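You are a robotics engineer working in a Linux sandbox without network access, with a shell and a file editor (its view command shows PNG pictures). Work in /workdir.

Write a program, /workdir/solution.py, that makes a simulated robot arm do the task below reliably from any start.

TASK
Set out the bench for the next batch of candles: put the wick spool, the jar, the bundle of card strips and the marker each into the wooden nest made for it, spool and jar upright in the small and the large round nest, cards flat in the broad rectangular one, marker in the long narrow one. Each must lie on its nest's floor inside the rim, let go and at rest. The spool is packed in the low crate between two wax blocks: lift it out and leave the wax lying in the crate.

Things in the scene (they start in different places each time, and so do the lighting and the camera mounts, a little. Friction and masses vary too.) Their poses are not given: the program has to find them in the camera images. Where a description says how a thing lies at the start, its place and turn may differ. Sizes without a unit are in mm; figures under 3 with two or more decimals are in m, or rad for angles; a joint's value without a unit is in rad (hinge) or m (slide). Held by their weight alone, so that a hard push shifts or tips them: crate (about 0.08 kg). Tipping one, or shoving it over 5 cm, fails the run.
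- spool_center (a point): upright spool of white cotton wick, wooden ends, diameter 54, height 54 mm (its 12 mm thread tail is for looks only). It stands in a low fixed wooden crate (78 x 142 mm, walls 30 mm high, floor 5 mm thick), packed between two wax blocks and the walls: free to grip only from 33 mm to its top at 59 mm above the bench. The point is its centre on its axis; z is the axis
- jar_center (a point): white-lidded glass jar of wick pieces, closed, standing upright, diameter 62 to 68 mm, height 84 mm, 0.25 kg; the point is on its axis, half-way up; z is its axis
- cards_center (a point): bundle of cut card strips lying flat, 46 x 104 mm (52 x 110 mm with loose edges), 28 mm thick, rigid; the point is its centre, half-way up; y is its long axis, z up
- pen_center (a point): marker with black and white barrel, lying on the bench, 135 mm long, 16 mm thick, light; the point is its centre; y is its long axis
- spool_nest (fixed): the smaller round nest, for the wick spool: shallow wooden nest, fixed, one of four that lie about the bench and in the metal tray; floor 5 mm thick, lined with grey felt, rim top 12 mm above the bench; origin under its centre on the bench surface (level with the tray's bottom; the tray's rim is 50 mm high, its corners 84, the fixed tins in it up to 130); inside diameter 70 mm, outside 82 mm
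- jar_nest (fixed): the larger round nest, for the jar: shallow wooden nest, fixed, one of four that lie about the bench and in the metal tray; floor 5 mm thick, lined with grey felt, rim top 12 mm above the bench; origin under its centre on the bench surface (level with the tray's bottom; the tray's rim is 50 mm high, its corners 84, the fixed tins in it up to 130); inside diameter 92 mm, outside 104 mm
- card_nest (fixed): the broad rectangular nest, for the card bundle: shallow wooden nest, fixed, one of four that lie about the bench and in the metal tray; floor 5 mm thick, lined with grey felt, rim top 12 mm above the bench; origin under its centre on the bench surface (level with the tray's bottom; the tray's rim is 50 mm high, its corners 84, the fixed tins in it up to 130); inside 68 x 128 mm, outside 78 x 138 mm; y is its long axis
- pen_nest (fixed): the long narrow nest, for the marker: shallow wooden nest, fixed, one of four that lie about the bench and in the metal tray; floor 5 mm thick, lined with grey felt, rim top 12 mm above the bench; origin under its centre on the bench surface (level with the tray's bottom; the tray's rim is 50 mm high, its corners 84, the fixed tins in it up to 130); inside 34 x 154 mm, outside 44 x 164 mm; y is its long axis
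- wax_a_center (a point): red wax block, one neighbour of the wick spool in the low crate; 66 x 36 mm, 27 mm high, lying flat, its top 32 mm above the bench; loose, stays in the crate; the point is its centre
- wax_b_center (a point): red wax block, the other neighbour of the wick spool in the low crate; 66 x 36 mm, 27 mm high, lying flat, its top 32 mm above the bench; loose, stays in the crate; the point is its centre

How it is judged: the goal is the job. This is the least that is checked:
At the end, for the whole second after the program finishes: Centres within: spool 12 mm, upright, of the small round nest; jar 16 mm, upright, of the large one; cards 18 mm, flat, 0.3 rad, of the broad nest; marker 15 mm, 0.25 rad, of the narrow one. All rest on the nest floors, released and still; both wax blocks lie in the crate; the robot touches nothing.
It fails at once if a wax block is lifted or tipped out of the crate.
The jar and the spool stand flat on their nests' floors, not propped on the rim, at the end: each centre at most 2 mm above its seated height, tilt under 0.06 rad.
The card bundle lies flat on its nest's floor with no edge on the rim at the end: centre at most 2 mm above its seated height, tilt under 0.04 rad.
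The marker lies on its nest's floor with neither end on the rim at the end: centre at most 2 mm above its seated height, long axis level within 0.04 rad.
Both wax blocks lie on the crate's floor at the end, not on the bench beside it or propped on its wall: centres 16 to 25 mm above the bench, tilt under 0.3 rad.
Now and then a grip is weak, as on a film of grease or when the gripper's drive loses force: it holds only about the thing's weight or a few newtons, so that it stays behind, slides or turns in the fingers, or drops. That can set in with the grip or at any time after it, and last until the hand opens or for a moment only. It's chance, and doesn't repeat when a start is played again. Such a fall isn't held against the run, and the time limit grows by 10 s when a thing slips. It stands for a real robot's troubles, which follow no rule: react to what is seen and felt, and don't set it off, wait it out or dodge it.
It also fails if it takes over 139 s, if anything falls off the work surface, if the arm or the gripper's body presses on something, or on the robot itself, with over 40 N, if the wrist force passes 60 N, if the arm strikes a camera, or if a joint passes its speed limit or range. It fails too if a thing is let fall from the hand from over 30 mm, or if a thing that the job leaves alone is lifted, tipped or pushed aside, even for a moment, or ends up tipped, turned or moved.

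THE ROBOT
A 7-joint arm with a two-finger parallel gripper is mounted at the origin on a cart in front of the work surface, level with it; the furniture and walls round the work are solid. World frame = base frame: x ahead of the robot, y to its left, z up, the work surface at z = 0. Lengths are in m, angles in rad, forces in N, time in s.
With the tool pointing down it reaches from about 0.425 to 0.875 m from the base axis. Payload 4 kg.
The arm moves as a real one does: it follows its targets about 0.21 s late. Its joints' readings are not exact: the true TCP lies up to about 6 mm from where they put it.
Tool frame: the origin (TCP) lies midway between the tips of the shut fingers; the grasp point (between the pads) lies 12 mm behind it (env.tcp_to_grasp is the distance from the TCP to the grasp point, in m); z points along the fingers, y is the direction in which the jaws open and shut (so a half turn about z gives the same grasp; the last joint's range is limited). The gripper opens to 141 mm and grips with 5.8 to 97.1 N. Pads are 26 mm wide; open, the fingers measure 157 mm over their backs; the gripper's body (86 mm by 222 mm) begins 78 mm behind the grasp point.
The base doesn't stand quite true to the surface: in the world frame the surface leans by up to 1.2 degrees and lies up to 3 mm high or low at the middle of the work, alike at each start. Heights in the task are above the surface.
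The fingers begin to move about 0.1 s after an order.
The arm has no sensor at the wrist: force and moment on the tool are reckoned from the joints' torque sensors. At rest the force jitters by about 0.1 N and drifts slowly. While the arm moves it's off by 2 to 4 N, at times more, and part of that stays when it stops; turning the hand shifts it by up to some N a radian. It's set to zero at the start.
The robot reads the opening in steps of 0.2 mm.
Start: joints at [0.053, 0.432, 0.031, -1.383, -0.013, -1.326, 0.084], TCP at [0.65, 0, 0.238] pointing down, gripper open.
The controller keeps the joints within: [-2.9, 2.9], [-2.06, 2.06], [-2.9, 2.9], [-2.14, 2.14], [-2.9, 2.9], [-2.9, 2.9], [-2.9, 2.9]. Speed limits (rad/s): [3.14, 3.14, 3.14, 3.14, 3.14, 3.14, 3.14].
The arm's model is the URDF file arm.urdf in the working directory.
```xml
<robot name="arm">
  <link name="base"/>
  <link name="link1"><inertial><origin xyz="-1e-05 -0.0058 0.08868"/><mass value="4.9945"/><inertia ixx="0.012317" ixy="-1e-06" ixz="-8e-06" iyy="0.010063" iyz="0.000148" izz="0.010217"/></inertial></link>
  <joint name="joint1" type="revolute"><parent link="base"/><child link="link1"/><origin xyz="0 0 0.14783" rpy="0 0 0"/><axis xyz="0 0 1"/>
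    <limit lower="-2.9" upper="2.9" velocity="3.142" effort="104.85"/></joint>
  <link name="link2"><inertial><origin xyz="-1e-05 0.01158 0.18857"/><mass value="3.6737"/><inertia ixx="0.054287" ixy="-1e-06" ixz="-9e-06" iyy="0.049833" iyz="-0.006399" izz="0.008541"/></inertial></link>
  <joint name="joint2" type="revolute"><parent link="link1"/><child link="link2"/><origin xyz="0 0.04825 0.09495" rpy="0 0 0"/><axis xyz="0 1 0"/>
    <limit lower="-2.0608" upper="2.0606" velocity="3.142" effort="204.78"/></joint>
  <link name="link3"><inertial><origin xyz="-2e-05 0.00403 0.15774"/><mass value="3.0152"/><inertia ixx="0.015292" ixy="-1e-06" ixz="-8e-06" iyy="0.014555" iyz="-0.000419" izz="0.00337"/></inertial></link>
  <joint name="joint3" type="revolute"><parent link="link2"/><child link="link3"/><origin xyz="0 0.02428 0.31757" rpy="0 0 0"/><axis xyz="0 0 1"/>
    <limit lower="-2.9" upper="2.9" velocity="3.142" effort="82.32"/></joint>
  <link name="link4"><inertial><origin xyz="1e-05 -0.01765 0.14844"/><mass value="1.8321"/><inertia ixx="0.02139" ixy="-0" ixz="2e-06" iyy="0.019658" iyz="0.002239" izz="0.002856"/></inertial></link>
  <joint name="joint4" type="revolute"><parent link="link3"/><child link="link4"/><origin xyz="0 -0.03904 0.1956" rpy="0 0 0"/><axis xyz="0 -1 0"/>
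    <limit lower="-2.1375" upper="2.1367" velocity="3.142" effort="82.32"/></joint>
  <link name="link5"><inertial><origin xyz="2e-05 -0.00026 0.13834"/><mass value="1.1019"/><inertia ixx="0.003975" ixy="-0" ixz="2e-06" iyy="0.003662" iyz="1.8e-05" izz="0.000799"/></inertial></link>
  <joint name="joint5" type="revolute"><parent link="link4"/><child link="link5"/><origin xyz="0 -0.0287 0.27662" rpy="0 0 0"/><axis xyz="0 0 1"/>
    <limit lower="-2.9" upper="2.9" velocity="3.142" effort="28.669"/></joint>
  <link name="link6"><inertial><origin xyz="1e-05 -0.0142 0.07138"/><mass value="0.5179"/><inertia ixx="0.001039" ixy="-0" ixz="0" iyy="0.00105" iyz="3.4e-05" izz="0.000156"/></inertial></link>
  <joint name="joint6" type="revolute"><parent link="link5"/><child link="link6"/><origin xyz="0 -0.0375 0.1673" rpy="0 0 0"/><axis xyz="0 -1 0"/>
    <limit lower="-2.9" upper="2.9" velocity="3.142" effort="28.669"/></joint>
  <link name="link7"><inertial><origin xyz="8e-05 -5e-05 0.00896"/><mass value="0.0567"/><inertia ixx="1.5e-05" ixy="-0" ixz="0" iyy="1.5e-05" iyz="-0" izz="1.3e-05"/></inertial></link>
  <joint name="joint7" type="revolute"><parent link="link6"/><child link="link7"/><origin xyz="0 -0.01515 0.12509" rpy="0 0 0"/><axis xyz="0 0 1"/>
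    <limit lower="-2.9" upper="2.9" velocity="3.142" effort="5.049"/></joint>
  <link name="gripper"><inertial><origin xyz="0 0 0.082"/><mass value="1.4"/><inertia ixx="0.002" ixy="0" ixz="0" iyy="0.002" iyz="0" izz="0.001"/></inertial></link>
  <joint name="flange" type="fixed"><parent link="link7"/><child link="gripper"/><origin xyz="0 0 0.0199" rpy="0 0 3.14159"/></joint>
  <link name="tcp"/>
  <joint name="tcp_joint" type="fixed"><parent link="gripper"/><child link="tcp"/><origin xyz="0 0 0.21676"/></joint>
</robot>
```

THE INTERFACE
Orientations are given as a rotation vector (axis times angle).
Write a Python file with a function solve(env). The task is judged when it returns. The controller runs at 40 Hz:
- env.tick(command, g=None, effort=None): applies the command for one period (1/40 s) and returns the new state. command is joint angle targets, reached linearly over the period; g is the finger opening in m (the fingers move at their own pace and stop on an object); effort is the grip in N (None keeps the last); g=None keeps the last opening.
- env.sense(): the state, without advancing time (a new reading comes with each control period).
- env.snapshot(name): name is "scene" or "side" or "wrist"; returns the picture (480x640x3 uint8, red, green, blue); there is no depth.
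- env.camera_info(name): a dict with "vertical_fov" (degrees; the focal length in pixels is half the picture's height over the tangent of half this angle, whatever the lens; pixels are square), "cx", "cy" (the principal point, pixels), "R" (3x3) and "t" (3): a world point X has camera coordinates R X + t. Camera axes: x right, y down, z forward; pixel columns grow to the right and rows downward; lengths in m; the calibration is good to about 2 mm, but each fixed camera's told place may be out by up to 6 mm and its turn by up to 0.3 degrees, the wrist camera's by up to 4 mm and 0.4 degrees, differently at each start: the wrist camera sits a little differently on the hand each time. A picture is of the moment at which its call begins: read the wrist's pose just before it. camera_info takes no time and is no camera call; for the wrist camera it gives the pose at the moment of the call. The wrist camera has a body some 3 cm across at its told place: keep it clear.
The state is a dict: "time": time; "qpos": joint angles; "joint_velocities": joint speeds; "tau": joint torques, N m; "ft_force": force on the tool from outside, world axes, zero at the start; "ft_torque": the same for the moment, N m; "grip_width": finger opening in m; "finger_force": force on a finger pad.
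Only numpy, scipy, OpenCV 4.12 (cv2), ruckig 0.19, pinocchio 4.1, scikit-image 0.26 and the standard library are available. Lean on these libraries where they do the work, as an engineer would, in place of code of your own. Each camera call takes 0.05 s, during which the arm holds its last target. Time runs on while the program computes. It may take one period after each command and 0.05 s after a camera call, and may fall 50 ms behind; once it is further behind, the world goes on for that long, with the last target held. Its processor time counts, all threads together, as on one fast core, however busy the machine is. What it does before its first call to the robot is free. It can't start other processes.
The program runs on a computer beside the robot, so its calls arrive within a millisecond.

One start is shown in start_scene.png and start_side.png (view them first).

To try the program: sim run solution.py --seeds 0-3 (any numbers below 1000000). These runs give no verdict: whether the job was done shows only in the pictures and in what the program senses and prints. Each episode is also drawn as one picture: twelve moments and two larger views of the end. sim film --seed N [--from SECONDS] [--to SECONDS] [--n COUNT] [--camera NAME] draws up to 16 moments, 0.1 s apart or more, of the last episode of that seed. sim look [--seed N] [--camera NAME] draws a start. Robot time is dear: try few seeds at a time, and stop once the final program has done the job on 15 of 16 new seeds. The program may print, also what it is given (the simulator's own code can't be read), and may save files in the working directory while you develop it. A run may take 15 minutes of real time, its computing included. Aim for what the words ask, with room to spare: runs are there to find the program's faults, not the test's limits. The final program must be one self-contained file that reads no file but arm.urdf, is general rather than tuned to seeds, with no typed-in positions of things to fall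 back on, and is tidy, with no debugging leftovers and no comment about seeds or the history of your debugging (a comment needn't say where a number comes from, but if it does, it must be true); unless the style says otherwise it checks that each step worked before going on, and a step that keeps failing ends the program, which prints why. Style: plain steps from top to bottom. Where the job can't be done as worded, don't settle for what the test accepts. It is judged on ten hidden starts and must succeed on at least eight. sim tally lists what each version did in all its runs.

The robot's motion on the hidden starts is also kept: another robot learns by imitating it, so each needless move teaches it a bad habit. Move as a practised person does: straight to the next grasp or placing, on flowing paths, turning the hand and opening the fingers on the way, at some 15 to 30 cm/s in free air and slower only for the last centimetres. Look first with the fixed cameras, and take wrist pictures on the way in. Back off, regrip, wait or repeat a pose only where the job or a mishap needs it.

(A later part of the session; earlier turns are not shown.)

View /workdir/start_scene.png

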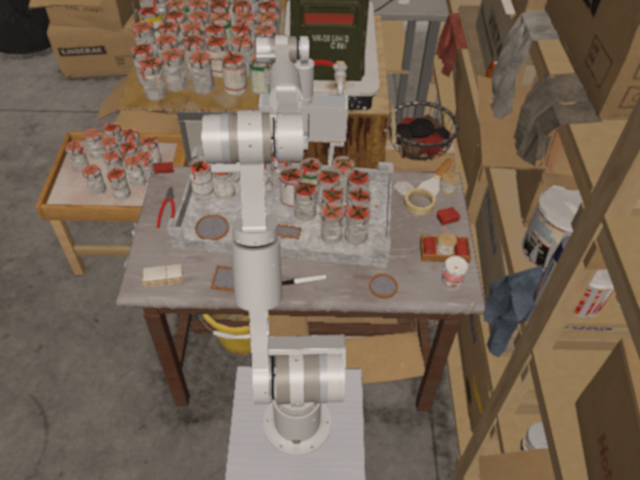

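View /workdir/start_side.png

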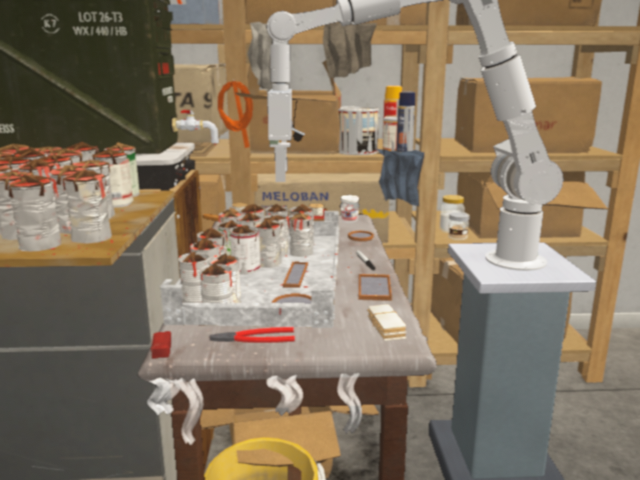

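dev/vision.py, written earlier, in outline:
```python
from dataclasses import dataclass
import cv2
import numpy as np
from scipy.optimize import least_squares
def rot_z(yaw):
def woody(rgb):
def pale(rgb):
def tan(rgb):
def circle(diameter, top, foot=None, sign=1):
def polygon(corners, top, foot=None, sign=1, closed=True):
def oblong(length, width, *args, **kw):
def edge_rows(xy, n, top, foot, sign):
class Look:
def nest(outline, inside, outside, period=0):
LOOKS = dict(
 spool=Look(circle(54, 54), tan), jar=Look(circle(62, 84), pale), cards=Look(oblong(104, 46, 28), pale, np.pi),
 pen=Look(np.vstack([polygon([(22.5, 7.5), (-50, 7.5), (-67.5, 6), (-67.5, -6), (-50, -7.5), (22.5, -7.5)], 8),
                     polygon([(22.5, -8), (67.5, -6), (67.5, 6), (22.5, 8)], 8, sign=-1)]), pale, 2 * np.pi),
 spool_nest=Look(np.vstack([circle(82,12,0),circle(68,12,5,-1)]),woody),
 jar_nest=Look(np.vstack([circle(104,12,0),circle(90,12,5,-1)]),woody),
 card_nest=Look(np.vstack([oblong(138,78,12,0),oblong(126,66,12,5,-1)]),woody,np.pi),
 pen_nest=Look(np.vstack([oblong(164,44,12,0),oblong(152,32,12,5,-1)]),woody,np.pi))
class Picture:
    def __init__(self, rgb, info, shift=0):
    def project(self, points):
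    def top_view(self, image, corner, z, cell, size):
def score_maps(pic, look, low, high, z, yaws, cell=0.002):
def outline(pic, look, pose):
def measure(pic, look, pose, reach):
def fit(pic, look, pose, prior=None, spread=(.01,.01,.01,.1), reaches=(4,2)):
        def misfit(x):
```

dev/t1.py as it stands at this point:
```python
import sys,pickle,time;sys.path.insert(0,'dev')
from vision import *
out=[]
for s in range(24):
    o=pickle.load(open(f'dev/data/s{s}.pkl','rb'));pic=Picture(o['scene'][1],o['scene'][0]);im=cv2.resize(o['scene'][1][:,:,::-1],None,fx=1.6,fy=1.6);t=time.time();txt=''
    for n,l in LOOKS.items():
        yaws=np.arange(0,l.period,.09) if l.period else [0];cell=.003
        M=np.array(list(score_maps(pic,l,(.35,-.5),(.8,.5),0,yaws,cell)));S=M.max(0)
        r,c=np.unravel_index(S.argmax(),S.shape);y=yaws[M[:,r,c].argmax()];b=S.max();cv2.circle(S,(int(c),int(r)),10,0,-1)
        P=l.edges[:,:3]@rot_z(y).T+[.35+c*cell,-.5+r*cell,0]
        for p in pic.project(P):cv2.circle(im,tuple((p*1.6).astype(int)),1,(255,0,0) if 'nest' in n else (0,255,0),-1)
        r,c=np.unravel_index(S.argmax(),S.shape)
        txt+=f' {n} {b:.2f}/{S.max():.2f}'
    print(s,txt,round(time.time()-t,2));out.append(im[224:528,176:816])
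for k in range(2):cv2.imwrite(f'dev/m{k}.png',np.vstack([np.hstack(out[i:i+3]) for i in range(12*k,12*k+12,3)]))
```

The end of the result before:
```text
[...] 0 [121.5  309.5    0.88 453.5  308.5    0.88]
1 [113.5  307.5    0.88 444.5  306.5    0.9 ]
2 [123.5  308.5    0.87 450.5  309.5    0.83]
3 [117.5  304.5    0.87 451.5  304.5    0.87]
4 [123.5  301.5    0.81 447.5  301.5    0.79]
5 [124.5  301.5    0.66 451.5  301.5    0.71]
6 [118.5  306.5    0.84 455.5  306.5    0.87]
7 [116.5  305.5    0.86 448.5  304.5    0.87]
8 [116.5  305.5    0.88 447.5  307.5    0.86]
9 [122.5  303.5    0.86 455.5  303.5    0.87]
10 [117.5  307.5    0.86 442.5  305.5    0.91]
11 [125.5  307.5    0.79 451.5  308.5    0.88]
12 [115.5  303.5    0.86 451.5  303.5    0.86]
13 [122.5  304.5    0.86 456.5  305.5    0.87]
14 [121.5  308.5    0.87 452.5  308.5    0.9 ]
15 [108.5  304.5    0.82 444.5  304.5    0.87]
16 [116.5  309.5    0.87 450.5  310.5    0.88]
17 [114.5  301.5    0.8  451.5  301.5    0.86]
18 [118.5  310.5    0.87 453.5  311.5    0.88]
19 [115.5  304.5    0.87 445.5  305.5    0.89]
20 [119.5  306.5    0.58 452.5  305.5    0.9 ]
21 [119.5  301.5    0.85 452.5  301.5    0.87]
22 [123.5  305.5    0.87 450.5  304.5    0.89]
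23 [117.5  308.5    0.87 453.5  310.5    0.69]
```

```bash
cd /workdir; cat > dev/t3.py <<'E'
import sys,pickle,time,glob;sys.path.insert(0,'dev')
from vision import *
np.set_printoptions(precision=4,suppress=True,linewidth=160)
A=np.array([(.5,.36,-.0054),(.37,.27,-.003),(.45,.1,-.0033),(.52,-.42,-.0035),(.65,-.31,-.0052)])
c=np.linalg.lstsq(np.c_[np.ones(5),A[:,:2]],A[:,2],rcond=None)[0];print(c,np.c_[np.ones(5),A[:,:2]]@c-A[:,2])
shots,log=pickle.load(open(glob.glob('dev/data/survey*')[0],'rb'))
W=[s for s in shots if s['cam']=='wrist']
def cal(img,info,T,w):
    pic=Picture(img,info);h=w*500
    L=Look(np.vstack([polygon([(-2,y),(11,y),(11,y+3),(-2,y+3)],52.7,closed=False) for y in (h,-h-3)]),pale,1)
    p=np.r_[T[:3,3],np.arctan2(T[1,0],T[0,0])];best=(0,)
    for dz in (-.004,-.002,0,.002,.004):
        M=next(score_maps(pic,L,p[:2]-.007,p[:2]+.007,p[2]+dz,[p[3]],.0007));r,cc=np.unravel_index(M.argmax(),M.shape)
        if M.max()>best[0]:best=(M.max(),p+[cc*.0007-.007,r*.0007-.007,dz,0])
    q,a,v,sd=fit(pic,L,best[1],reaches=(2,1.5))
    return (q-p),best[0],a,sd
for s in W[:1]+W[9:12]:print(s['s']['grip_width'],cal(s['img'],s['info'],s['T'],s['s']['grip_width']))
D=[]
for k in range(24):
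    o=pickle.load(open(f'dev/data/s{k}.pkl','rb'));t=time.time();r=cal(o['wrist'][1],o['wrist'][0],W[0]['T'],.1406);print(k,r[0],np.round(r[1:],2),round(time.time()-t,2));D.append(r[0])
print(np.mean(D,0),np.std(D,0))
shift=W[0]['info']['R']@D[0][:3]
G=dict(spool=(.43,-.36,.005,0),jar=(.427,0,0,0),cards=(.57,-.38,0,1.65),pen=(.425,.36,0,1.75),jar_nest=(.405,-.19,0,0),spool_nest=(.42,.18,0,0),card_nest=(.59,.085,0,1.43),pen_nest=(.6,.3,0,1.42))
for k1 in (-.06,-.03,0,.03):
 E=[]
 for n,g in G.items():
  R=[];g=np.array(g);g[2]+=c@[1,*g[:2]]
  for i,s in enumerate(W):
    pic=Picture(s['img'],s['info'],shift);pic.rgb=cv2.undistort(pic.rgb,pic.K,np.array([k1,0,0,0]));pic.clear[320:]=0;uv=pic.project(g[:3])
    if not(20<uv[0]<620 and 10<uv[1]<310):continue
    p,a,v,sd=track(pic,LOOKS[n],g);p[2]=g[2];p,a,v,sd=fit(pic,LOOKS[n],p,spread=(.01,.01,1e-5,.1));R.append(p)
    if k1==0:print(n,i,uv.round(),p,round(a,2))
  E+=list((R-np.mean(R,0))[:,:2])
 print(k1,np.std(E,0)*1000)
E
python dev/t3.py
```

```text
[ 0.003  -0.0142 -0.0028] [ 0.0003 -0.     -0.0004  0.0003 -0.0002]
0.140576 (array([-0.0008, -0.0017,  0.0017,  0.0064]), np.float32(0.98162), np.float64(1.0), np.float64(0.14813977981514104))
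0.140576 (array([ 0.0016, -0.0009,  0.0016,  0.0043]), np.float32(0.9652411), np.float64(1.0), np.float64(0.17452994048241016))
0.08004 (array([ 0.0017, -0.0011,  0.0013,  0.0023]), np.float32(0.9652186), np.float64(1.0), np.float64(0.1522880745830874))
0.039928 (array([ 0.0017, -0.0013,  0.001 ,  0.002 ]), np.float32(0.9633025), np.float64(1.0), np.float64(0.18132667631801047))
0 [-0.0008 -0.0017  0.0016  0.0064] [0.98 1.   0.15] 0.08
1 [-0.0003  0.0021  0.001   0.0038] [0.97 1.   0.19] 0.08
2 [-0.0015 -0.0013 -0.0004 -0.0026] [0.98 1.   0.21] 0.08
3 [ 0.0015 -0.0007  0.0021  0.0035] [1.   1.   0.19] 0.08
4 [ 0.0022 -0.0006 -0.0027  0.0047] [0.99 1.   0.24] 0.08
5 [ 0.0043 -0.0016 -0.0013 -0.0024] [0.99 1.   0.26] 0.08
6 [ 0.0011 -0.0018  0.0033  0.0036] [0.97 1.   0.21] 0.08
7 [0.0011 0.0004 0.0012 0.0042] [0.97 1.   0.25] 0.07
8 [ 0.0004  0.0006  0.0011 -0.0043] [0.99 1.   0.19] 0.06
9 [ 0.0014 -0.0023  0.0013  0.0006] [0.95 1.   0.22] 0.06
10 [-0.001   0.002  -0.0016  0.0043] [0.99 1.   0.16] 0.07
11 [-0.0017 -0.002  -0.0012 -0.0034] [0.95 1.   0.3 ] 0.08
12 [ 0.0026 -0.0003  0.003   0.0008] [0.99 1.   0.25] 0.08
13 [ 0.0013 -0.0028  0.002  -0.001 ] [0.99 1.   0.22] 0.08
14 [-0.0005 -0.0015  0.0011  0.0011] [0.98 1.   0.2 ] 0.09
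15 [0.002  0.003  0.0031 0.0023] [0.99 1.   0.24] 0.09
16 [-0.0007 -0.      0.0024 -0.0015] [0.99 1.   0.21] 0.08
17 [ 0.0037 -0.0001  0.0029 -0.0038] [0.96 1.   0.23] 0.09
18 [-0.0009 -0.0012  0.003  -0.0026] [0.98 1.   0.2 ] 0.08
19 [ 0.0005  0.0014  0.0003 -0.0043] [0.99 1.   0.21] 0.08
20 [ 0.001  -0.0008  0.002   0.004 ] [0.97 1.   0.24] 0.08
21 [ 0.0027 -0.001   0.0012  0.0014] [0.98 1.   0.23] 0.08
22 [-0.     -0.0012 -0.0011  0.0045] [1.   1.   0.21] 0.09
23 [ 0.0003 -0.0011  0.0035 -0.0033] [0.96 1.   0.23] 0.09
[ 0.0008 -0.0005  0.0012  0.0007] [0.0016 0.0014 0.0017 0.0034]
-0.06 [1.7235 2.1346]
-0.03 [2.1827 4.0823]
spool 1 [169. 214.] [ 0.4262 -0.3549  0.0029 -0.0089] 0.96
spool 2 [283. 222.] [ 0.4258 -0.3535  0.0029  0.    ] 0.88
spool 3 [277. 233.] [ 0.4262 -0.3532  0.0029 -0.    ] 0.89
spool 15 [120. 185.] [ 0.4282 -0.3538  0.0029 -0.0087] 0.84
jar 6 [270. 125.] [ 0.4236 -0.0065 -0.0031  0.0174] 0.95
jar 7 [268. 235.] [ 0.4243 -0.0068 -0.0031  0.1176] 0.88
cards 0 [605. 275.] [ 0.5724 -0.3633 -0.004   1.6643] 0.9
cards 1 [296. 230.] [ 0.5707 -0.3783 -0.004   1.6627] 1.0
cards 2 [423. 240.] [ 0.5701 -0.3764 -0.004   1.6653] 0.87
cards 3 [440. 254.] [ 0.5703 -0.3762 -0.004   1.6584] 0.81
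cards 15 [384. 219.] [ 0.5712 -0.3768 -0.004   1.6624] 0.91
pen 9 [287. 234.] [ 0.4242  0.3553 -0.004   1.7442] 0.8
pen 10 [287. 234.] [ 0.4242  0.3553 -0.004   1.7443] 0.8
pen 11 [287. 235.] [ 0.4242  0.3554 -0.004   1.7444] 0.79
pen 12 [287. 235.] [ 0.424   0.3553 -0.004   1.7394] 0.66
pen 13 [164. 288.] [ 0.4246  0.3552 -0.004   1.7263] 0.45
jar_nest 1 [130.  46.] [ 0.4018 -0.1898 -0.0022  0.0437] 0.67
jar_nest 2 [250.  28.] [ 0.4023 -0.1889 -0.0022  0.0621] 0.74
jar_nest 4 [246. 130.] [ 0.4031 -0.1891 -0.0022 -0.0024] 0.99
jar_nest 5 [255. 235.] [ 0.4035 -0.1894 -0.0022  0.0648] 0.91
spool_nest 7 [252.  21.] [ 0.4184  0.1828 -0.0035  0.0862] 0.69
spool_nest 8 [282. 224.] [ 0.4203  0.1821 -0.0035 -0.0051] 0.93
spool_nest 14 [235. 145.] [ 0.4202  0.1823 -0.0035 -0.0173] 0.72
card_nest 0 [243. 260.] [ 0.5888  0.0865 -0.0056  1.421 ] 0.79
card_nest 6 [464.  15.] [ 0.5873  0.0858 -0.0056  1.4196] 0.65
card_nest 7 [449. 141.] [ 0.588   0.0846 -0.0056  1.4253] 0.65
card_nest 14 [531. 309.] [ 0.5895  0.0851 -0.0056  1.4257] 0.67
pen_nest 0 [ 74. 253.] [ 0.5973  0.301  -0.0064  1.4425] 0.6
pen_nest 8 [488.  86.] [ 0.598   0.2981 -0.0064  1.4457] 0.71
pen_nest 9 [466. 293.] [ 0.6008  0.3033 -0.0064  1.452 ] 0.45
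pen_nest 10 [466. 293.] [ 0.6088  0.3025 -0.0064  1.4826] 0.04
pen_nest 11 [466. 293.] [ 0.6004  0.2978 -0.0064  1.4566] 0.6
pen_nest 12 [466. 293.] [ 0.6004  0.2978 -0.0064  1.4569] 0.59
0 [1.7296 2.3849]
0.03 [3.8211 1.706 ]
```

```bash
cd /workdir; cat > dev/t4.py <<'E'
import sys,pickle,time,glob;sys.path.insert(0,'dev')
from vision import *
np.set_printoptions(precision=3,suppress=True,linewidth=160)
shots,log=pickle.load(open(glob.glob('dev/data/survey*')[0],'rb'))
W=[s for s in shots if s['cam']=='wrist']
found=[]
for k in range(24):
    o=pickle.load(open(f'dev/data/s{k}.pkl','rb'));pic=Picture(o['wrist'][1],o['wrist'][0]);pic.clear[320:]=0
    for n in list(LOOKS)[4:]:
        l=LOOKS[n];yaws=np.arange(1.2,2,.04) if l.period else [0];cell=.002
        M=np.array(list(score_maps(pic,l,(.5,-.05),(.75,.4),-.006,yaws,cell)));a,r,c=np.unravel_index(M.argmax(),M.shape)
        if M.max()>.55:p=np.array([.5+c*cell,-.05+r*cell,-.006,yaws[a]]);found.append((n,p));print(k,n,p,M.max().round(2))
def view(s,z):
    pic=Picture(s['img'],s['info']);im=pic.top_view(s['img'][:,:,::-1].copy(),(.48,-.1),z,.0006,(600,900))
    for n,p in found:
        e=LOOKS[n].edges;e=e[e[:,6]>0];P=e[:,:3]@rot_z(p[3]).T+p[:3]
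        for q in P:cv2.circle(im,(int((q[0]-.48)/.0006),int((q[1]+.1)/.0006)),1,dict(spool_nest=(0,255,255),jar_nest=(255,255,255),card_nest=(0,255,0),pen_nest=(255,0,0))[n],-1)
    return im[::-1]
cv2.imwrite('dev/m0.png',np.hstack([view(W[9],.044),view(W[9],.078),view(W[0],.1)]))
E
python dev/t4.py
```

View /workdir/dev/m0.png

```text
0 card_nest [ 0.588  0.084 -0.006  1.4  ] 0.98
0 pen_nest [ 0.598  0.296 -0.006  1.44 ] 0.89
1 jar_nest [ 0.63   0.274 -0.006  0.   ] 0.99
1 pen_nest [ 0.598  0.112 -0.006  1.56 ] 0.97
2 jar_nest [ 0.634  0.248 -0.006  0.   ] 0.99
2 card_nest [ 0.582  0.094 -0.006  1.44 ] 0.96
3 jar_nest [ 0.604  0.28  -0.006  0.   ] 1.0
3 card_nest [ 0.582  0.096 -0.006  1.6  ] 0.99
4 jar_nest [ 0.638  0.276 -0.006  0.   ] 0.97
4 card_nest [ 0.586  0.124 -0.006  1.56 ] 0.85
5 spool_nest [ 0.69   0.174 -0.006  0.   ] 0.96
5 pen_nest [ 0.596  0.292 -0.006  1.72 ] 0.92
6 spool_nest [ 0.604  0.266 -0.006  0.   ] 1.0
6 card_nest [ 0.576  0.048 -0.006  1.68 ] 0.99
7 spool_nest [ 0.648  0.254 -0.006  0.   ] 0.99
7 pen_nest [ 0.586  0.082 -0.006  1.6  ] 0.98
8 spool_nest [ 0.618  0.256 -0.006  0.   ] 1.0
8 card_nest [ 0.6    0.11  -0.006  1.48 ] 0.96
9 card_nest [ 0.574  0.064 -0.006  1.44 ] 0.99
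9 pen_nest [ 0.596  0.244 -0.006  1.68 ] 0.93
10 jar_nest [ 0.596  0.296 -0.006  0.   ] 0.98
10 pen_nest [ 0.584  0.1   -0.006  1.76 ] 0.94
11 spool_nest [ 0.606  0.282 -0.006  0.   ] 0.98
11 pen_nest [ 0.586  0.086 -0.006  1.68 ] 0.98
12 spool_nest [ 0.61   0.294 -0.006  0.   ] 0.96
12 card_nest [ 0.578  0.09  -0.006  1.56 ] 0.98
13 card_nest [ 0.61   0.292 -0.006  1.64 ] 0.96
13 pen_nest [ 0.578  0.084 -0.006  1.52 ] 0.99
14 jar_nest [ 0.632  0.268 -0.006  0.   ] 0.96
14 pen_nest [ 0.592  0.074 -0.006  1.56 ] 0.98
15 card_nest [ 0.59   0.282 -0.006  1.68 ] 0.82
15 pen_nest [ 0.586  0.086 -0.006  1.72 ] 0.98
16 spool_nest [ 0.66   0.27  -0.006  0.   ] 0.99
16 jar_nest [ 0.57   0.044 -0.006  0.   ] 1.0
17 spool_nest [ 0.688  0.142 -0.006  0.   ] 0.99
17 jar_nest [ 0.634  0.274 -0.006  0.   ] 0.99
18 jar_nest [ 0.604  0.104 -0.006  0.   ] 1.0
18 card_nest [ 0.656  0.256 -0.006  1.64 ] 0.99
19 jar_nest [ 0.652  0.264 -0.006  0.   ] 0.97
19 card_nest [ 0.584  0.106 -0.006  1.56 ] 0.97
20 spool_nest [ 0.632  0.138 -0.006  0.   ] 0.99
20 card_nest [ 0.598  0.278 -0.006  1.52 ] 0.87
21 spool_nest [ 0.61   0.286 -0.006  0.   ] 0.99
21 jar_nest [ 0.596  0.086 -0.006  0.   ] 1.0
22 card_nest [ 0.592  0.282 -0.006  1.44 ] 0.9
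22 pen_nest [ 0.584  0.088 -0.006  1.68 ] 0.99
23 spool_nest [ 0.598  0.21  -0.006  0.   ] 0.78
23 jar_nest [ 0.574  0.092 -0.006  0.   ] 0.98
```

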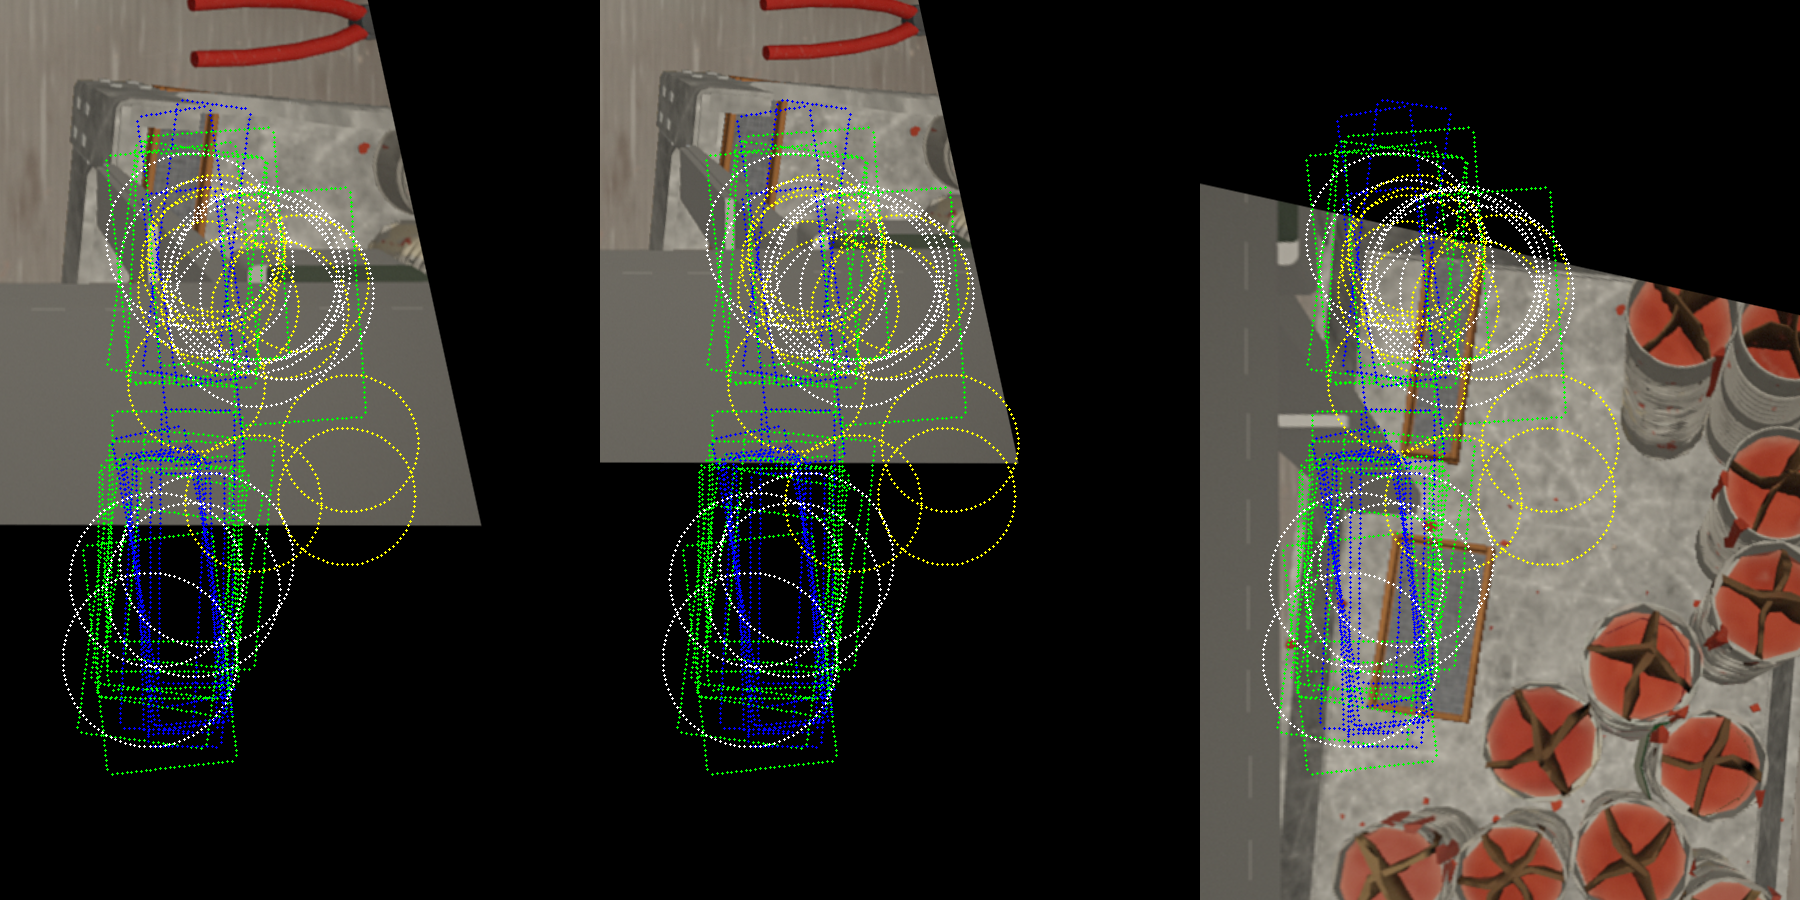

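```bash
cd /workdir; cat > dev/part1.py <<'E'
"""Set out the candle bench: spool, jar, cards and marker each into its nest.

Everything is found by matching its known outline: roughly in the scene camera, then exactly in
wrist pictures taken on the way in. A pose is [x, y, z, yaw]; for a thing, z is its underside and
yaw its long axis; for the hand, which always points down, yaw is square to the jaws' travel.
"""
from collections import deque
from dataclasses import dataclass
from itertools import permutations

import cv2
import numpy as np
import pinocchio as pin
from ruckig import InputParameter, OutputParameter, Ruckig, Synchronization
from scipy import fft
from skimage.feature import peak_local_max

cv2.setNumThreads(1)

DT = 0.025
WORK_AREA = np.array([[0.35, -0.5], [0.8, 0.5]])
REACH = 0.86
NEST_FLOOR, NEST_RIM = 0.005, 0.012
TIN_RADIUS, TIN_HEIGHT = 0.037, 0.13
LOW_CLUTTER = 0.089                        # the tray's corners, the jar in its nest
HAND_BODY = np.array([0.043, 0.111])       # half sizes
GRIP_FORCE = 20.0


def bench_z(xy):
    """Height of the bench in the arm's own readings, a plane fitted to fingertip touches."""
    return 0.003 - 0.0142 * xy[0] - 0.0028 * xy[1]


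def rot_z(yaw):
    c, s = np.cos(yaw), np.sin(yaw)
    return np.array([[c, -s, 0], [s, c, 0], [0, 0, 1]])


def to_world(points, pose):
    return points @ rot_z(pose[3]).T + pose[:3]


def to_local(points, pose):
    return (points - pose[:3]) @ rot_z(pose[3])


def wrap(angle, period):
    return (angle + period / 2) % period - period / 2


# ---------------------------------------------------------------- what things look like

def woody(rgb):
    return np.log((rgb[..., 0] + 8) / (rgb[..., 1] + 8)).clip(max=0.5)


def pale(rgb):
    return np.log(rgb[..., 1] + rgb[..., 2] + 30)


def tan(rgb):
    r, g, b = np.log(np.moveaxis(rgb, -1, 0) + 8)
    return np.minimum(g - b, 0.62 + g - r).clip(min=0)


# Tests on a colour divided by the colour of the surroundings.
def is_white(c):
    return c.min() > 1.05


def is_black(c):
    return c.max() < 0.6


def is_tan(c):
    return c[0] > 1.4 * c[2] and c[1] > 0.85


def is_red(c):
    return c[0] > 1.3 * c[1]


def edge_rows(xy, normals, top, foot, sign):
    """Outline samples, given in mm: x, y, top and foot of the wall, outward normal, and +1 where
    the colour measure is higher inside."""
    heights = np.tile([top, top if foot is None else foot], (len(xy), 1))
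    return np.c_[xy / 1000, heights / 1000, normals, np.full(len(xy), sign)]


def circle(diameter, top, foot=None, sign=1):
    a = np.linspace(0, 2 * np.pi, int(diameter), endpoint=False)
    normals = np.c_[np.cos(a), np.sin(a)]
    return edge_rows(normals * diameter / 2, normals, top, foot, sign)


def path(corners, top, foot=None, sign=1):
    """Straight edges through corners listed anticlockwise."""
    corners, rows = np.array(corners, float), []
    for a, b in zip(corners, corners[1:]):
        length = np.linalg.norm(b - a)
        u = np.linspace(0, 1, max(int(length / 3), 4) + 2)[1:-1, None]
        normal = np.array([b[1] - a[1], a[0] - b[0]]) / length
        rows.append(edge_rows(a + u * (b - a), np.tile(normal, (len(u), 1)), top, foot, sign))
    return np.vstack(rows)


def oblong(length, width, top, foot=None, sign=1):
    corners = np.array([[1, 1], [-1, 1], [-1, -1], [1, -1], [1, 1]]) * [length / 2, width / 2]
    return path(corners, top, foot, sign)


class Look:
    def __init__(self, edges, colour, period=0.0, sure=0.6, spots=()):
        self.edges = np.vstack(edges)
        self.colour = colour    # the measure in which the outline stands out
        self.period = period    # the turn after which it looks the same, 0 if round
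        self.sure = sure        # least match score for a find anywhere on the bench
        self.spots = spots      # (place along the long axis, colour test)
        self.top = self.edges[:, 2].max()
        self.half = abs(self.edges[:, :2]).max(0)


LOOKS = {
    "jar": Look([circle(62, 84)], pale, sure=0.85, spots=[(-0.012, is_white), (0.012, is_white)]),
    "spool": Look([circle(54, 54)], tan, spots=[(-0.012, is_tan), (0.012, is_tan)]),
    "cards": Look([oblong(104, 46, 28)], pale, np.pi, 0.88, [(-0.035, is_white), (0.035, is_white)]),
    "marker": Look([path([(22.5, 7.2), (-45, 7.2), (-67.5, 5.7), (-67.5, -5.7), (-45, -7.2), (22.5, -7.2)], 8),
                    path([(22.5, -7.7), (67.5, -5.7), (67.5, 5.7), (22.5, 7.7), (22.5, -7.7)], 8, sign=-1)],
                   pale, 2 * np.pi, 0.8, [(0.045, is_black), (-0.02, is_white)]),
    "jar nest": Look([circle(104, 12, 0), circle(90, 12, 5, -1)], woody),
    "spool nest": Look([circle(82, 12, 0), circle(68, 12, 5, -1)], woody),
    "cards nest": Look([oblong(138, 78, 12, 0), oblong(126, 66, 12, 5, -1)], woody, np.pi),
    "marker nest": Look([oblong(164, 44, 12, 0), oblong(152, 32, 12, 5, -1)], woody, np.pi),
}
TIN = Look([circle(60, 105)], woody, sure=0.6)


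# ---------------------------------------------------------------- finding outlines in pictures

class Picture:
    def __init__(self, rgb, info, shift=0.0):
        f = rgb.shape[0] / 2 / np.tan(np.radians(info["vertical_fov"]) / 2)
        self.K = np.array([[f, 0, info["cx"]], [0, f, info["cy"]], [0, 0, 1]])
        self.R, self.t = np.asarray(info["R"]), np.asarray(info["t"]) + shift
        self.eye = -self.R.T @ self.t
        self.rgb = rgb.astype(np.float32)
        self.clear = np.ones(rgb.shape[:2], np.uint8)

    def project(self, points):
        p = (points @ self.R.T + self.t) @ self.K.T
        return p[..., :2] / p[..., 2:]

    def hide(self, points):
        """Ignore whatever lies behind the hull of these points."""
        cv2.fillConvexPoly(self.clear, cv2.convexHull(self.project(points).astype(np.int32)), 0)

    def top_view(self, image, corner, z, cell, size):
        """The image laid on a level grid: columns along x, rows along y."""
        plane = np.c_[self.R[:, :2] * cell, self.R @ [*corner, z] + self.t]
        return cv2.warpPerspective(image, self.K @ plane, tuple(size), flags=cv2.INTER_LINEAR | cv2.WARP_INVERSE_MAP)

    def colour_at(self, point):
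        return cv2.getRectSubPix(self.rgb, (3, 3), tuple(self.project(point))).mean((0, 1))


def match(pic, look, area, z, yaws, cell, count=1):
    """The best (score, pose) pairs for an outline centred in an area; a perfect match scores 1."""
    e = look.edges
    half = int(np.linalg.norm(look.half) / cell) + 2
    cols, rows = ((area[1] - area[0]) / cell).astype(int) + 1
    size = [fft.next_fast_len(int(n) + 2 * half) for n in (cols, rows)]
    grid = (area[0] - half * cell, z + look.top, cell, size)
    shade = look.colour(pic.top_view(pic.rgb, *grid))
    slope = (cv2.Sobel(shade, -1, 1, 0) + 1j * cv2.Sobel(shade, -1, 0, 1)) / 8
    slope *= cv2.erode(pic.top_view(pic.clear, *grid), np.ones((5, 5))) / np.maximum(abs(slope), 0.04)
    spectrum, scores = fft.fft2(slope), []
    for yaw in yaws:
        turn = np.exp(1j * yaw)
        at = np.rint((e[:, 0] + 1j * e[:, 1]) * turn / cell + half * (1 + 1j))
        template = np.zeros(slope.shape, np.complex64)
        np.add.at(template, (at.imag.astype(int), at.real.astype(int)), -e[:, 6] * (e[:, 4] + 1j * e[:, 5]) * turn)
        scores.append(fft.ifft2(spectrum * fft.fft2(template).conj()).real[:rows, :cols] / len(e))
    scores = np.array(scores)
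    best = scores.max(0)
    if count == 1:
        peaks = [np.unravel_index(best.argmax(), best.shape)]
    else:
        peaks = peak_local_max(best, int(0.02 / cell), num_peaks=count, exclude_border=False)
    return [(best[r, c], np.r_[area[0] + [c * cell, r * cell], z, yaws[scores[:, r, c].argmax()]]) for r, c in peaks]


def find(pic, look, area=WORK_AREA, count=8):
    """Poses, best first, at which something with this look clearly lies on the bench."""
    yaws = np.arange(0, look.period, 0.08) if look.period else [0.0]
    z = bench_z(area.mean(0))
    grid = (area[0], z, 0.02, ((area[1] - area[0]) / 0.02).astype(int))
    shown = pic.top_view(pic.clear, *grid) > 0
    if not shown.any():
        return []
    surroundings = np.median(pic.top_view(pic.rgb, *grid)[shown], axis=0)
    poses = []
    for score, pose in match(pic, look, area, z, yaws, 0.003, count):
        colours_fit = (test(pic.colour_at(to_world(np.array([x, 0, look.top]), pose)) / surroundings)
                       for x, test in look.spots)
        if score > look.sure and np.hypot(*pose[:2]) < REACH and all(colours_fit):
            poses.append(np.r_[pose[:2], bench_z(pose), pose[3]])
    return poses


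def find_edges(pic, look, pose, reach):
    """Search across the projected outline, reach pixels each way, for its edge in the picture.
    Returns the outline points found, their directions of search, pixels, and the share in view."""
    e = look.edges
    normals = np.c_[e[:, 4:6], np.zeros(len(e))]
    wall_shows = np.sum((to_local(pic.eye, pose) - e[:, :3]) * normals, 1) * e[:, 6] > 0
    points = np.c_[e[:, :2], np.where(wall_shows, e[:, 3], e[:, 2])]
    uv = pic.project(to_world(points, pose))
    along = pic.project(to_world(points + 0.001 * np.cross([0, 0, 1], normals), pose)) - uv
    across = np.c_[-along[:, 1], along[:, 0]] / np.linalg.norm(along, axis=1)[:, None]
    steps = np.arange(-reach - 1.5, reach + 1.6, 0.5)
    lines = (uv[:, None] + steps[:, None] * across[:, None]).astype(np.float32)
    shade = look.colour(cv2.remap(pic.rgb, lines, None, cv2.INTER_LINEAR))
    fall = (shade[:, :-4] - shade[:, 4:]) * e[:, 6:]
    peak = fall[:, 1:-1].argmax(1) + 1
    a, b, c = (fall[np.arange(len(e)), peak + k] for k in (-1, 0, 1))
    offset = steps[peak + 2] + 0.25 * (a - c) / np.minimum(a - 2 * b + c, -1e-6)
    in_view = cv2.remap(pic.clear, lines, None, cv2.INTER_NEAREST).all(1)
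    found = in_view & (b > 0.06) & (b >= np.maximum(a, c))
    return points[found], across[found], (uv + offset[:, None] * across)[found], in_view.mean()


def refine(pic, look, guess, spread, cell=0.002):
    """Fit the outline near a guess that may be out by spread (x, y, z, yaw). What the picture does
    not show stays as guessed. Returns the pose, or None if too little of the outline is seen."""
    spread = np.asarray(spread)
    area = guess[:2] + np.array([[-1], [1]]) * spread[:2]
    turns, lifts = int(spread[3] / 0.05) if look.period else 0, int(spread[2] / (2 * cell))
    yaws = guess[3] + 0.05 * np.arange(-turns, turns + 1)
    starts = [match(pic, look, area, guess[2] + 2 * cell * k, yaws, cell)[0] for k in range(-lifts, lifts + 1)]
    pose = max(starts, key=lambda s: s[0] - 0.02 * np.linalg.norm((s[1] - guess) / spread))[1]
    for reach in (4, 2.5):
        points, across, seen, in_view = find_edges(pic, look, pose, reach)

        def misfit(x):
            return np.sum((pic.project(to_world(points, x)) - seen) * across, 1)

        J = np.array([misfit(pose + 1e-5 * d) - misfit(pose) for d in np.eye(4)]).T / 1e-5
        J[:, 3] *= look.period > 0
        for _ in range(4):
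            r = misfit(pose)
            weight, pull = 1 / (1 + r ** 2), (3 / spread) ** 2
            pose = pose - np.linalg.solve(J.T * weight @ J + np.diag(pull), J.T * weight @ r + pull * (pose - guess))
    agreed = np.sum(abs(misfit(pose)) < 1.5) / len(look.edges)
    DBG and print(f"   refine view {in_view:.2f} agreed {agreed:.2f} moved", ((pose - guess) * 1000).round(1))
    return pose if agreed > max(0.25, 0.55 * in_view) else None
E
cat > dev/t5.py <<'E'
import sys,pickle,time,glob;sys.path.insert(0,'dev')
import part1;from part1 import *
part1.DBG=0
np.set_printoptions(precision=3,suppress=True,linewidth=200)
out=[]
TR=Look([oblong(625,325,50)],pale,np.pi)
for s in range(24):
    o=pickle.load(open(f'dev/data/s{s}.pkl','rb'));pic=Picture(o['scene'][1],o['scene'][0]);im=cv2.resize(o['scene'][1][:,:,::-1],None,fx=1.6,fy=1.6);t=time.time();txt=''
    def draw(l,p,c):
        for q in pic.project(to_world(l.edges[:,:3],p)):cv2.circle(im,tuple((q*1.6).astype(int)),1,c,-1)
    for n,l in LOOKS.items():
        P=find(pic,l)
        if 'nest' not in n: txt+=f' {n} {len(P)} {P[0][[0,1,3]] if P else ""}'
        if P:draw(l,P[0],(255,0,0) if 'nest' in n else (0,255,0))
    t=time.time()-t
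    w=Picture(o['wrist'][1],o['wrist'][0]);w.clear[320:]=0
    T=find(w,TIN,count=20)
    for p in T:draw(TIN,p,(0,255,255))
    T2=find(pic,TIN,count=20)
    for p in T2:draw(TIN,p,(255,255,0))
    sc,p=match(pic,TR,np.array([[.55,-.2],[.8,.2]]),0,np.arange(1.3,1.85,.025),.004)[0];draw(TR,p,(255,0,255))
    print(s,txt,len(T),len(T2),'tray',sc.round(2),p,round(t,2));out.append(im[224:528,176:816])
for k in range(2):cv2.imwrite(f'dev/m{k}.png',np.vstack([np.hstack(out[i:i+3]) for i in range(12*k,12*k+12,3)]))
E
python dev/t5.py
```

View /workdir/dev/m0.png

```text
0  jar 2 [ 0.422 -0.002  0.   ] spool 1 [ 0.431 -0.353  0.   ] cards 1 [ 0.569 -0.374  1.68 ] marker 1 [0.422 0.364 1.76 ] 10 12 tray 0.4 [0.658 0.068 0.    1.45 ] 0.47
1  jar 2 [ 0.425 -0.065  0.   ] spool 1 [ 0.539 -0.377  0.   ] cards 1 [ 0.428 -0.374  1.68 ] marker 1 [0.392 0.373 1.76 ] 10 13 tray 0.43 [0.666 0.072 0.    1.475] 0.43
2  jar 2 [ 0.557 -0.434  0.   ] spool 1 [ 0.455 -0.374  0.   ] cards 1 [0.44  0.385 1.44 ] marker 1 [ 0.455 -0.08   1.52 ] 10 14 tray 0.45 [0.662 0.076 0.    1.475] 0.44
3  jar 2 [0.419 0.358 0.   ] spool 1 [ 0.44  -0.002  0.   ] cards 1 [ 0.575 -0.38   1.68 ] marker 1 [ 0.431 -0.359  1.92 ] 10 11 tray 0.45 [0.666 0.068 0.    1.475] 0.42
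4  jar 2 [ 0.602 -0.353  0.   ] spool 1 [0.413 0.358 0.   ] cards 1 [ 0.5   -0.452  1.6  ] marker 1 [ 0.458 -0.014  1.44 ] 10 15 tray 0.38 [0.654 0.068 0.    1.5  ] 0.4
5  jar 2 [ 0.569 -0.326  0.   ] spool 1 [ 0.446 -0.41   0.   ] cards 0  marker 1 [0.425 0.379 1.68 ] 11 18 tray 0.44 [0.662 0.072 0.    1.475] 0.41
6  jar 2 [ 0.548 -0.425  0.   ] spool 1 [0.437 0.448 0.   ] cards 1 [ 0.404 -0.404  1.36 ] marker 1 [0.446 0.007 1.92 ] 9 13 tray 0.4 [0.666 0.06  0.    1.5  ] 0.44
7  jar 3 [ 0.476 -0.317  0.   ] spool 1 [0.425 0.409 0.   ] cards 1 [0.443 0.007 1.44 ] marker 0  11 15 tray 0.37 [0.67  0.068 0.    1.425] 0.4
8  jar 2 [0.431 0.016 0.   ] spool 1 [0.44  0.415 0.   ] cards 1 [ 0.503 -0.389  1.6  ] marker 1 [ 0.593 -0.383  1.52 ] 11 15 tray 0.46 [0.674 0.06  0.    1.475] 0.38
9  jar 2 [0.41  0.373 0.   ] spool 1 [ 0.5   -0.392  0.   ] cards 1 [ 0.404 -0.353  1.52 ] marker 1 [ 0.449 -0.005  1.68 ] 10 13 tray 0.4 [0.666 0.076 0.    1.475] 0.41
10  jar 2 [ 0.566 -0.374  0.   ] spool 1 [0.437 0.013 0.   ] cards 1 [0.425 0.373 1.68 ] marker 1 [ 0.422 -0.356  1.68 ] 10 12 tray 0.34 [0.682 0.072 0.    1.425] 0.4
11  jar 2 [0.413 0.361 0.   ] spool 1 [0.431 0.001 0.   ] cards 1 [ 0.41  -0.356  1.36 ] marker 1 [ 0.566 -0.377  1.92 ] 11 14 tray 0.41 [0.658 0.068 0.    1.5  ] 0.44
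12  jar 2 [ 0.431 -0.359  0.   ] spool 1 [ 0.587 -0.374  0.   ] cards 1 [0.431 0.364 1.44 ] marker 1 [ 0.431 -0.011  1.36 ] 10 15 tray 0.39 [ 0.678 -0.192  0.     1.575] 0.39
13  jar 3 [ 0.731 -0.302  0.   ] spool 1 [0.455 0.361 0.   ] cards 1 [ 0.434 -0.095  1.28 ] marker 0  10 16 tray 0.46 [0.666 0.068 0.    1.475] 0.39
14  jar 2 [0.443 0.019 0.   ] spool 1 [ 0.563 -0.389  0.   ] cards 1 [0.473 0.448 1.36 ] marker 1 [ 0.446 -0.404  1.52 ] 10 12 tray 0.45 [0.67  0.056 0.    1.475] 0.42
15  jar 2 [0.44  0.034 0.   ] spool 1 [0.443 0.427 0.   ] cards 1 [ 0.407 -0.356  1.52 ] marker 1 [ 0.545 -0.35   1.2  ] 10 14 tray 0.36 [0.67  0.068 0.    1.425] 0.4
16  jar 2 [0.407 0.394 0.   ] spool 1 [ 0.431 -0.389  0.   ] cards 1 [ 0.533 -0.365  1.52 ] marker 1 [0.461 0.007 1.6  ] 11 14 tray 0.43 [0.662 0.108 0.    1.475] 0.41
17  jar 2 [ 0.455 -0.449  0.   ] spool 1 [ 0.557 -0.359  0.   ] cards 1 [0.419 0.424 1.76 ] marker 1 [0.431 0.022 1.44 ] 11 13 tray 0.45 [0.666 0.076 0.    1.475] 0.41
18  jar 2 [ 0.404 -0.368  0.   ] spool 1 [ 0.554 -0.359  0.   ] cards 1 [0.467 0.364 1.36 ] marker 1 [0.434 0.001 1.92 ] 9 13 tray 0.4 [0.662 0.064 0.    1.5  ] 0.42
19  jar 2 [ 0.392 -0.365  0.   ] spool 1 [ 0.524 -0.383  0.   ] cards 1 [ 0.428 -0.026  1.76 ] marker 1 [0.443 0.406 1.68 ] 10 12 tray 0.39 [0.65  0.072 0.    1.5  ] 0.42
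20  jar 2 [ 0.407 -0.335  0.   ] spool 1 [ 0.539 -0.368  0.   ] cards 1 [0.431 0.322 1.44 ] marker 1 [ 0.437 -0.08   1.84 ] 11 11 tray 0.34 [ 0.55  -0.192  0.     1.625] 0.43
21  jar 2 [0.428 0.355 0.   ] spool 1 [ 0.434 -0.359  0.   ] cards 1 [ 0.443 -0.002  1.36 ] marker 1 [ 0.587 -0.377  1.6  ] 11 14 tray 0.51 [0.666 0.052 0.    1.5  ] 0.42
22  jar 2 [ 0.563 -0.368  0.   ] spool 1 [0.404 0.361 0.   ] cards 1 [ 0.419 -0.359  1.6  ] marker 1 [0.419 0.007 1.76 ] 10 15 tray 0.35 [0.658 0.068 0.    1.5  ] 0.41
23  jar 2 [ 0.449 -0.446  0.   ] spool 1 [ 0.428 -0.065  0.   ] cards 1 [0.464 0.301 1.68 ] marker 1 [ 0.536 -0.347  2.08 ] 9 12 tray 0.43 [0.67  0.104 0.    1.475] 0.41
```

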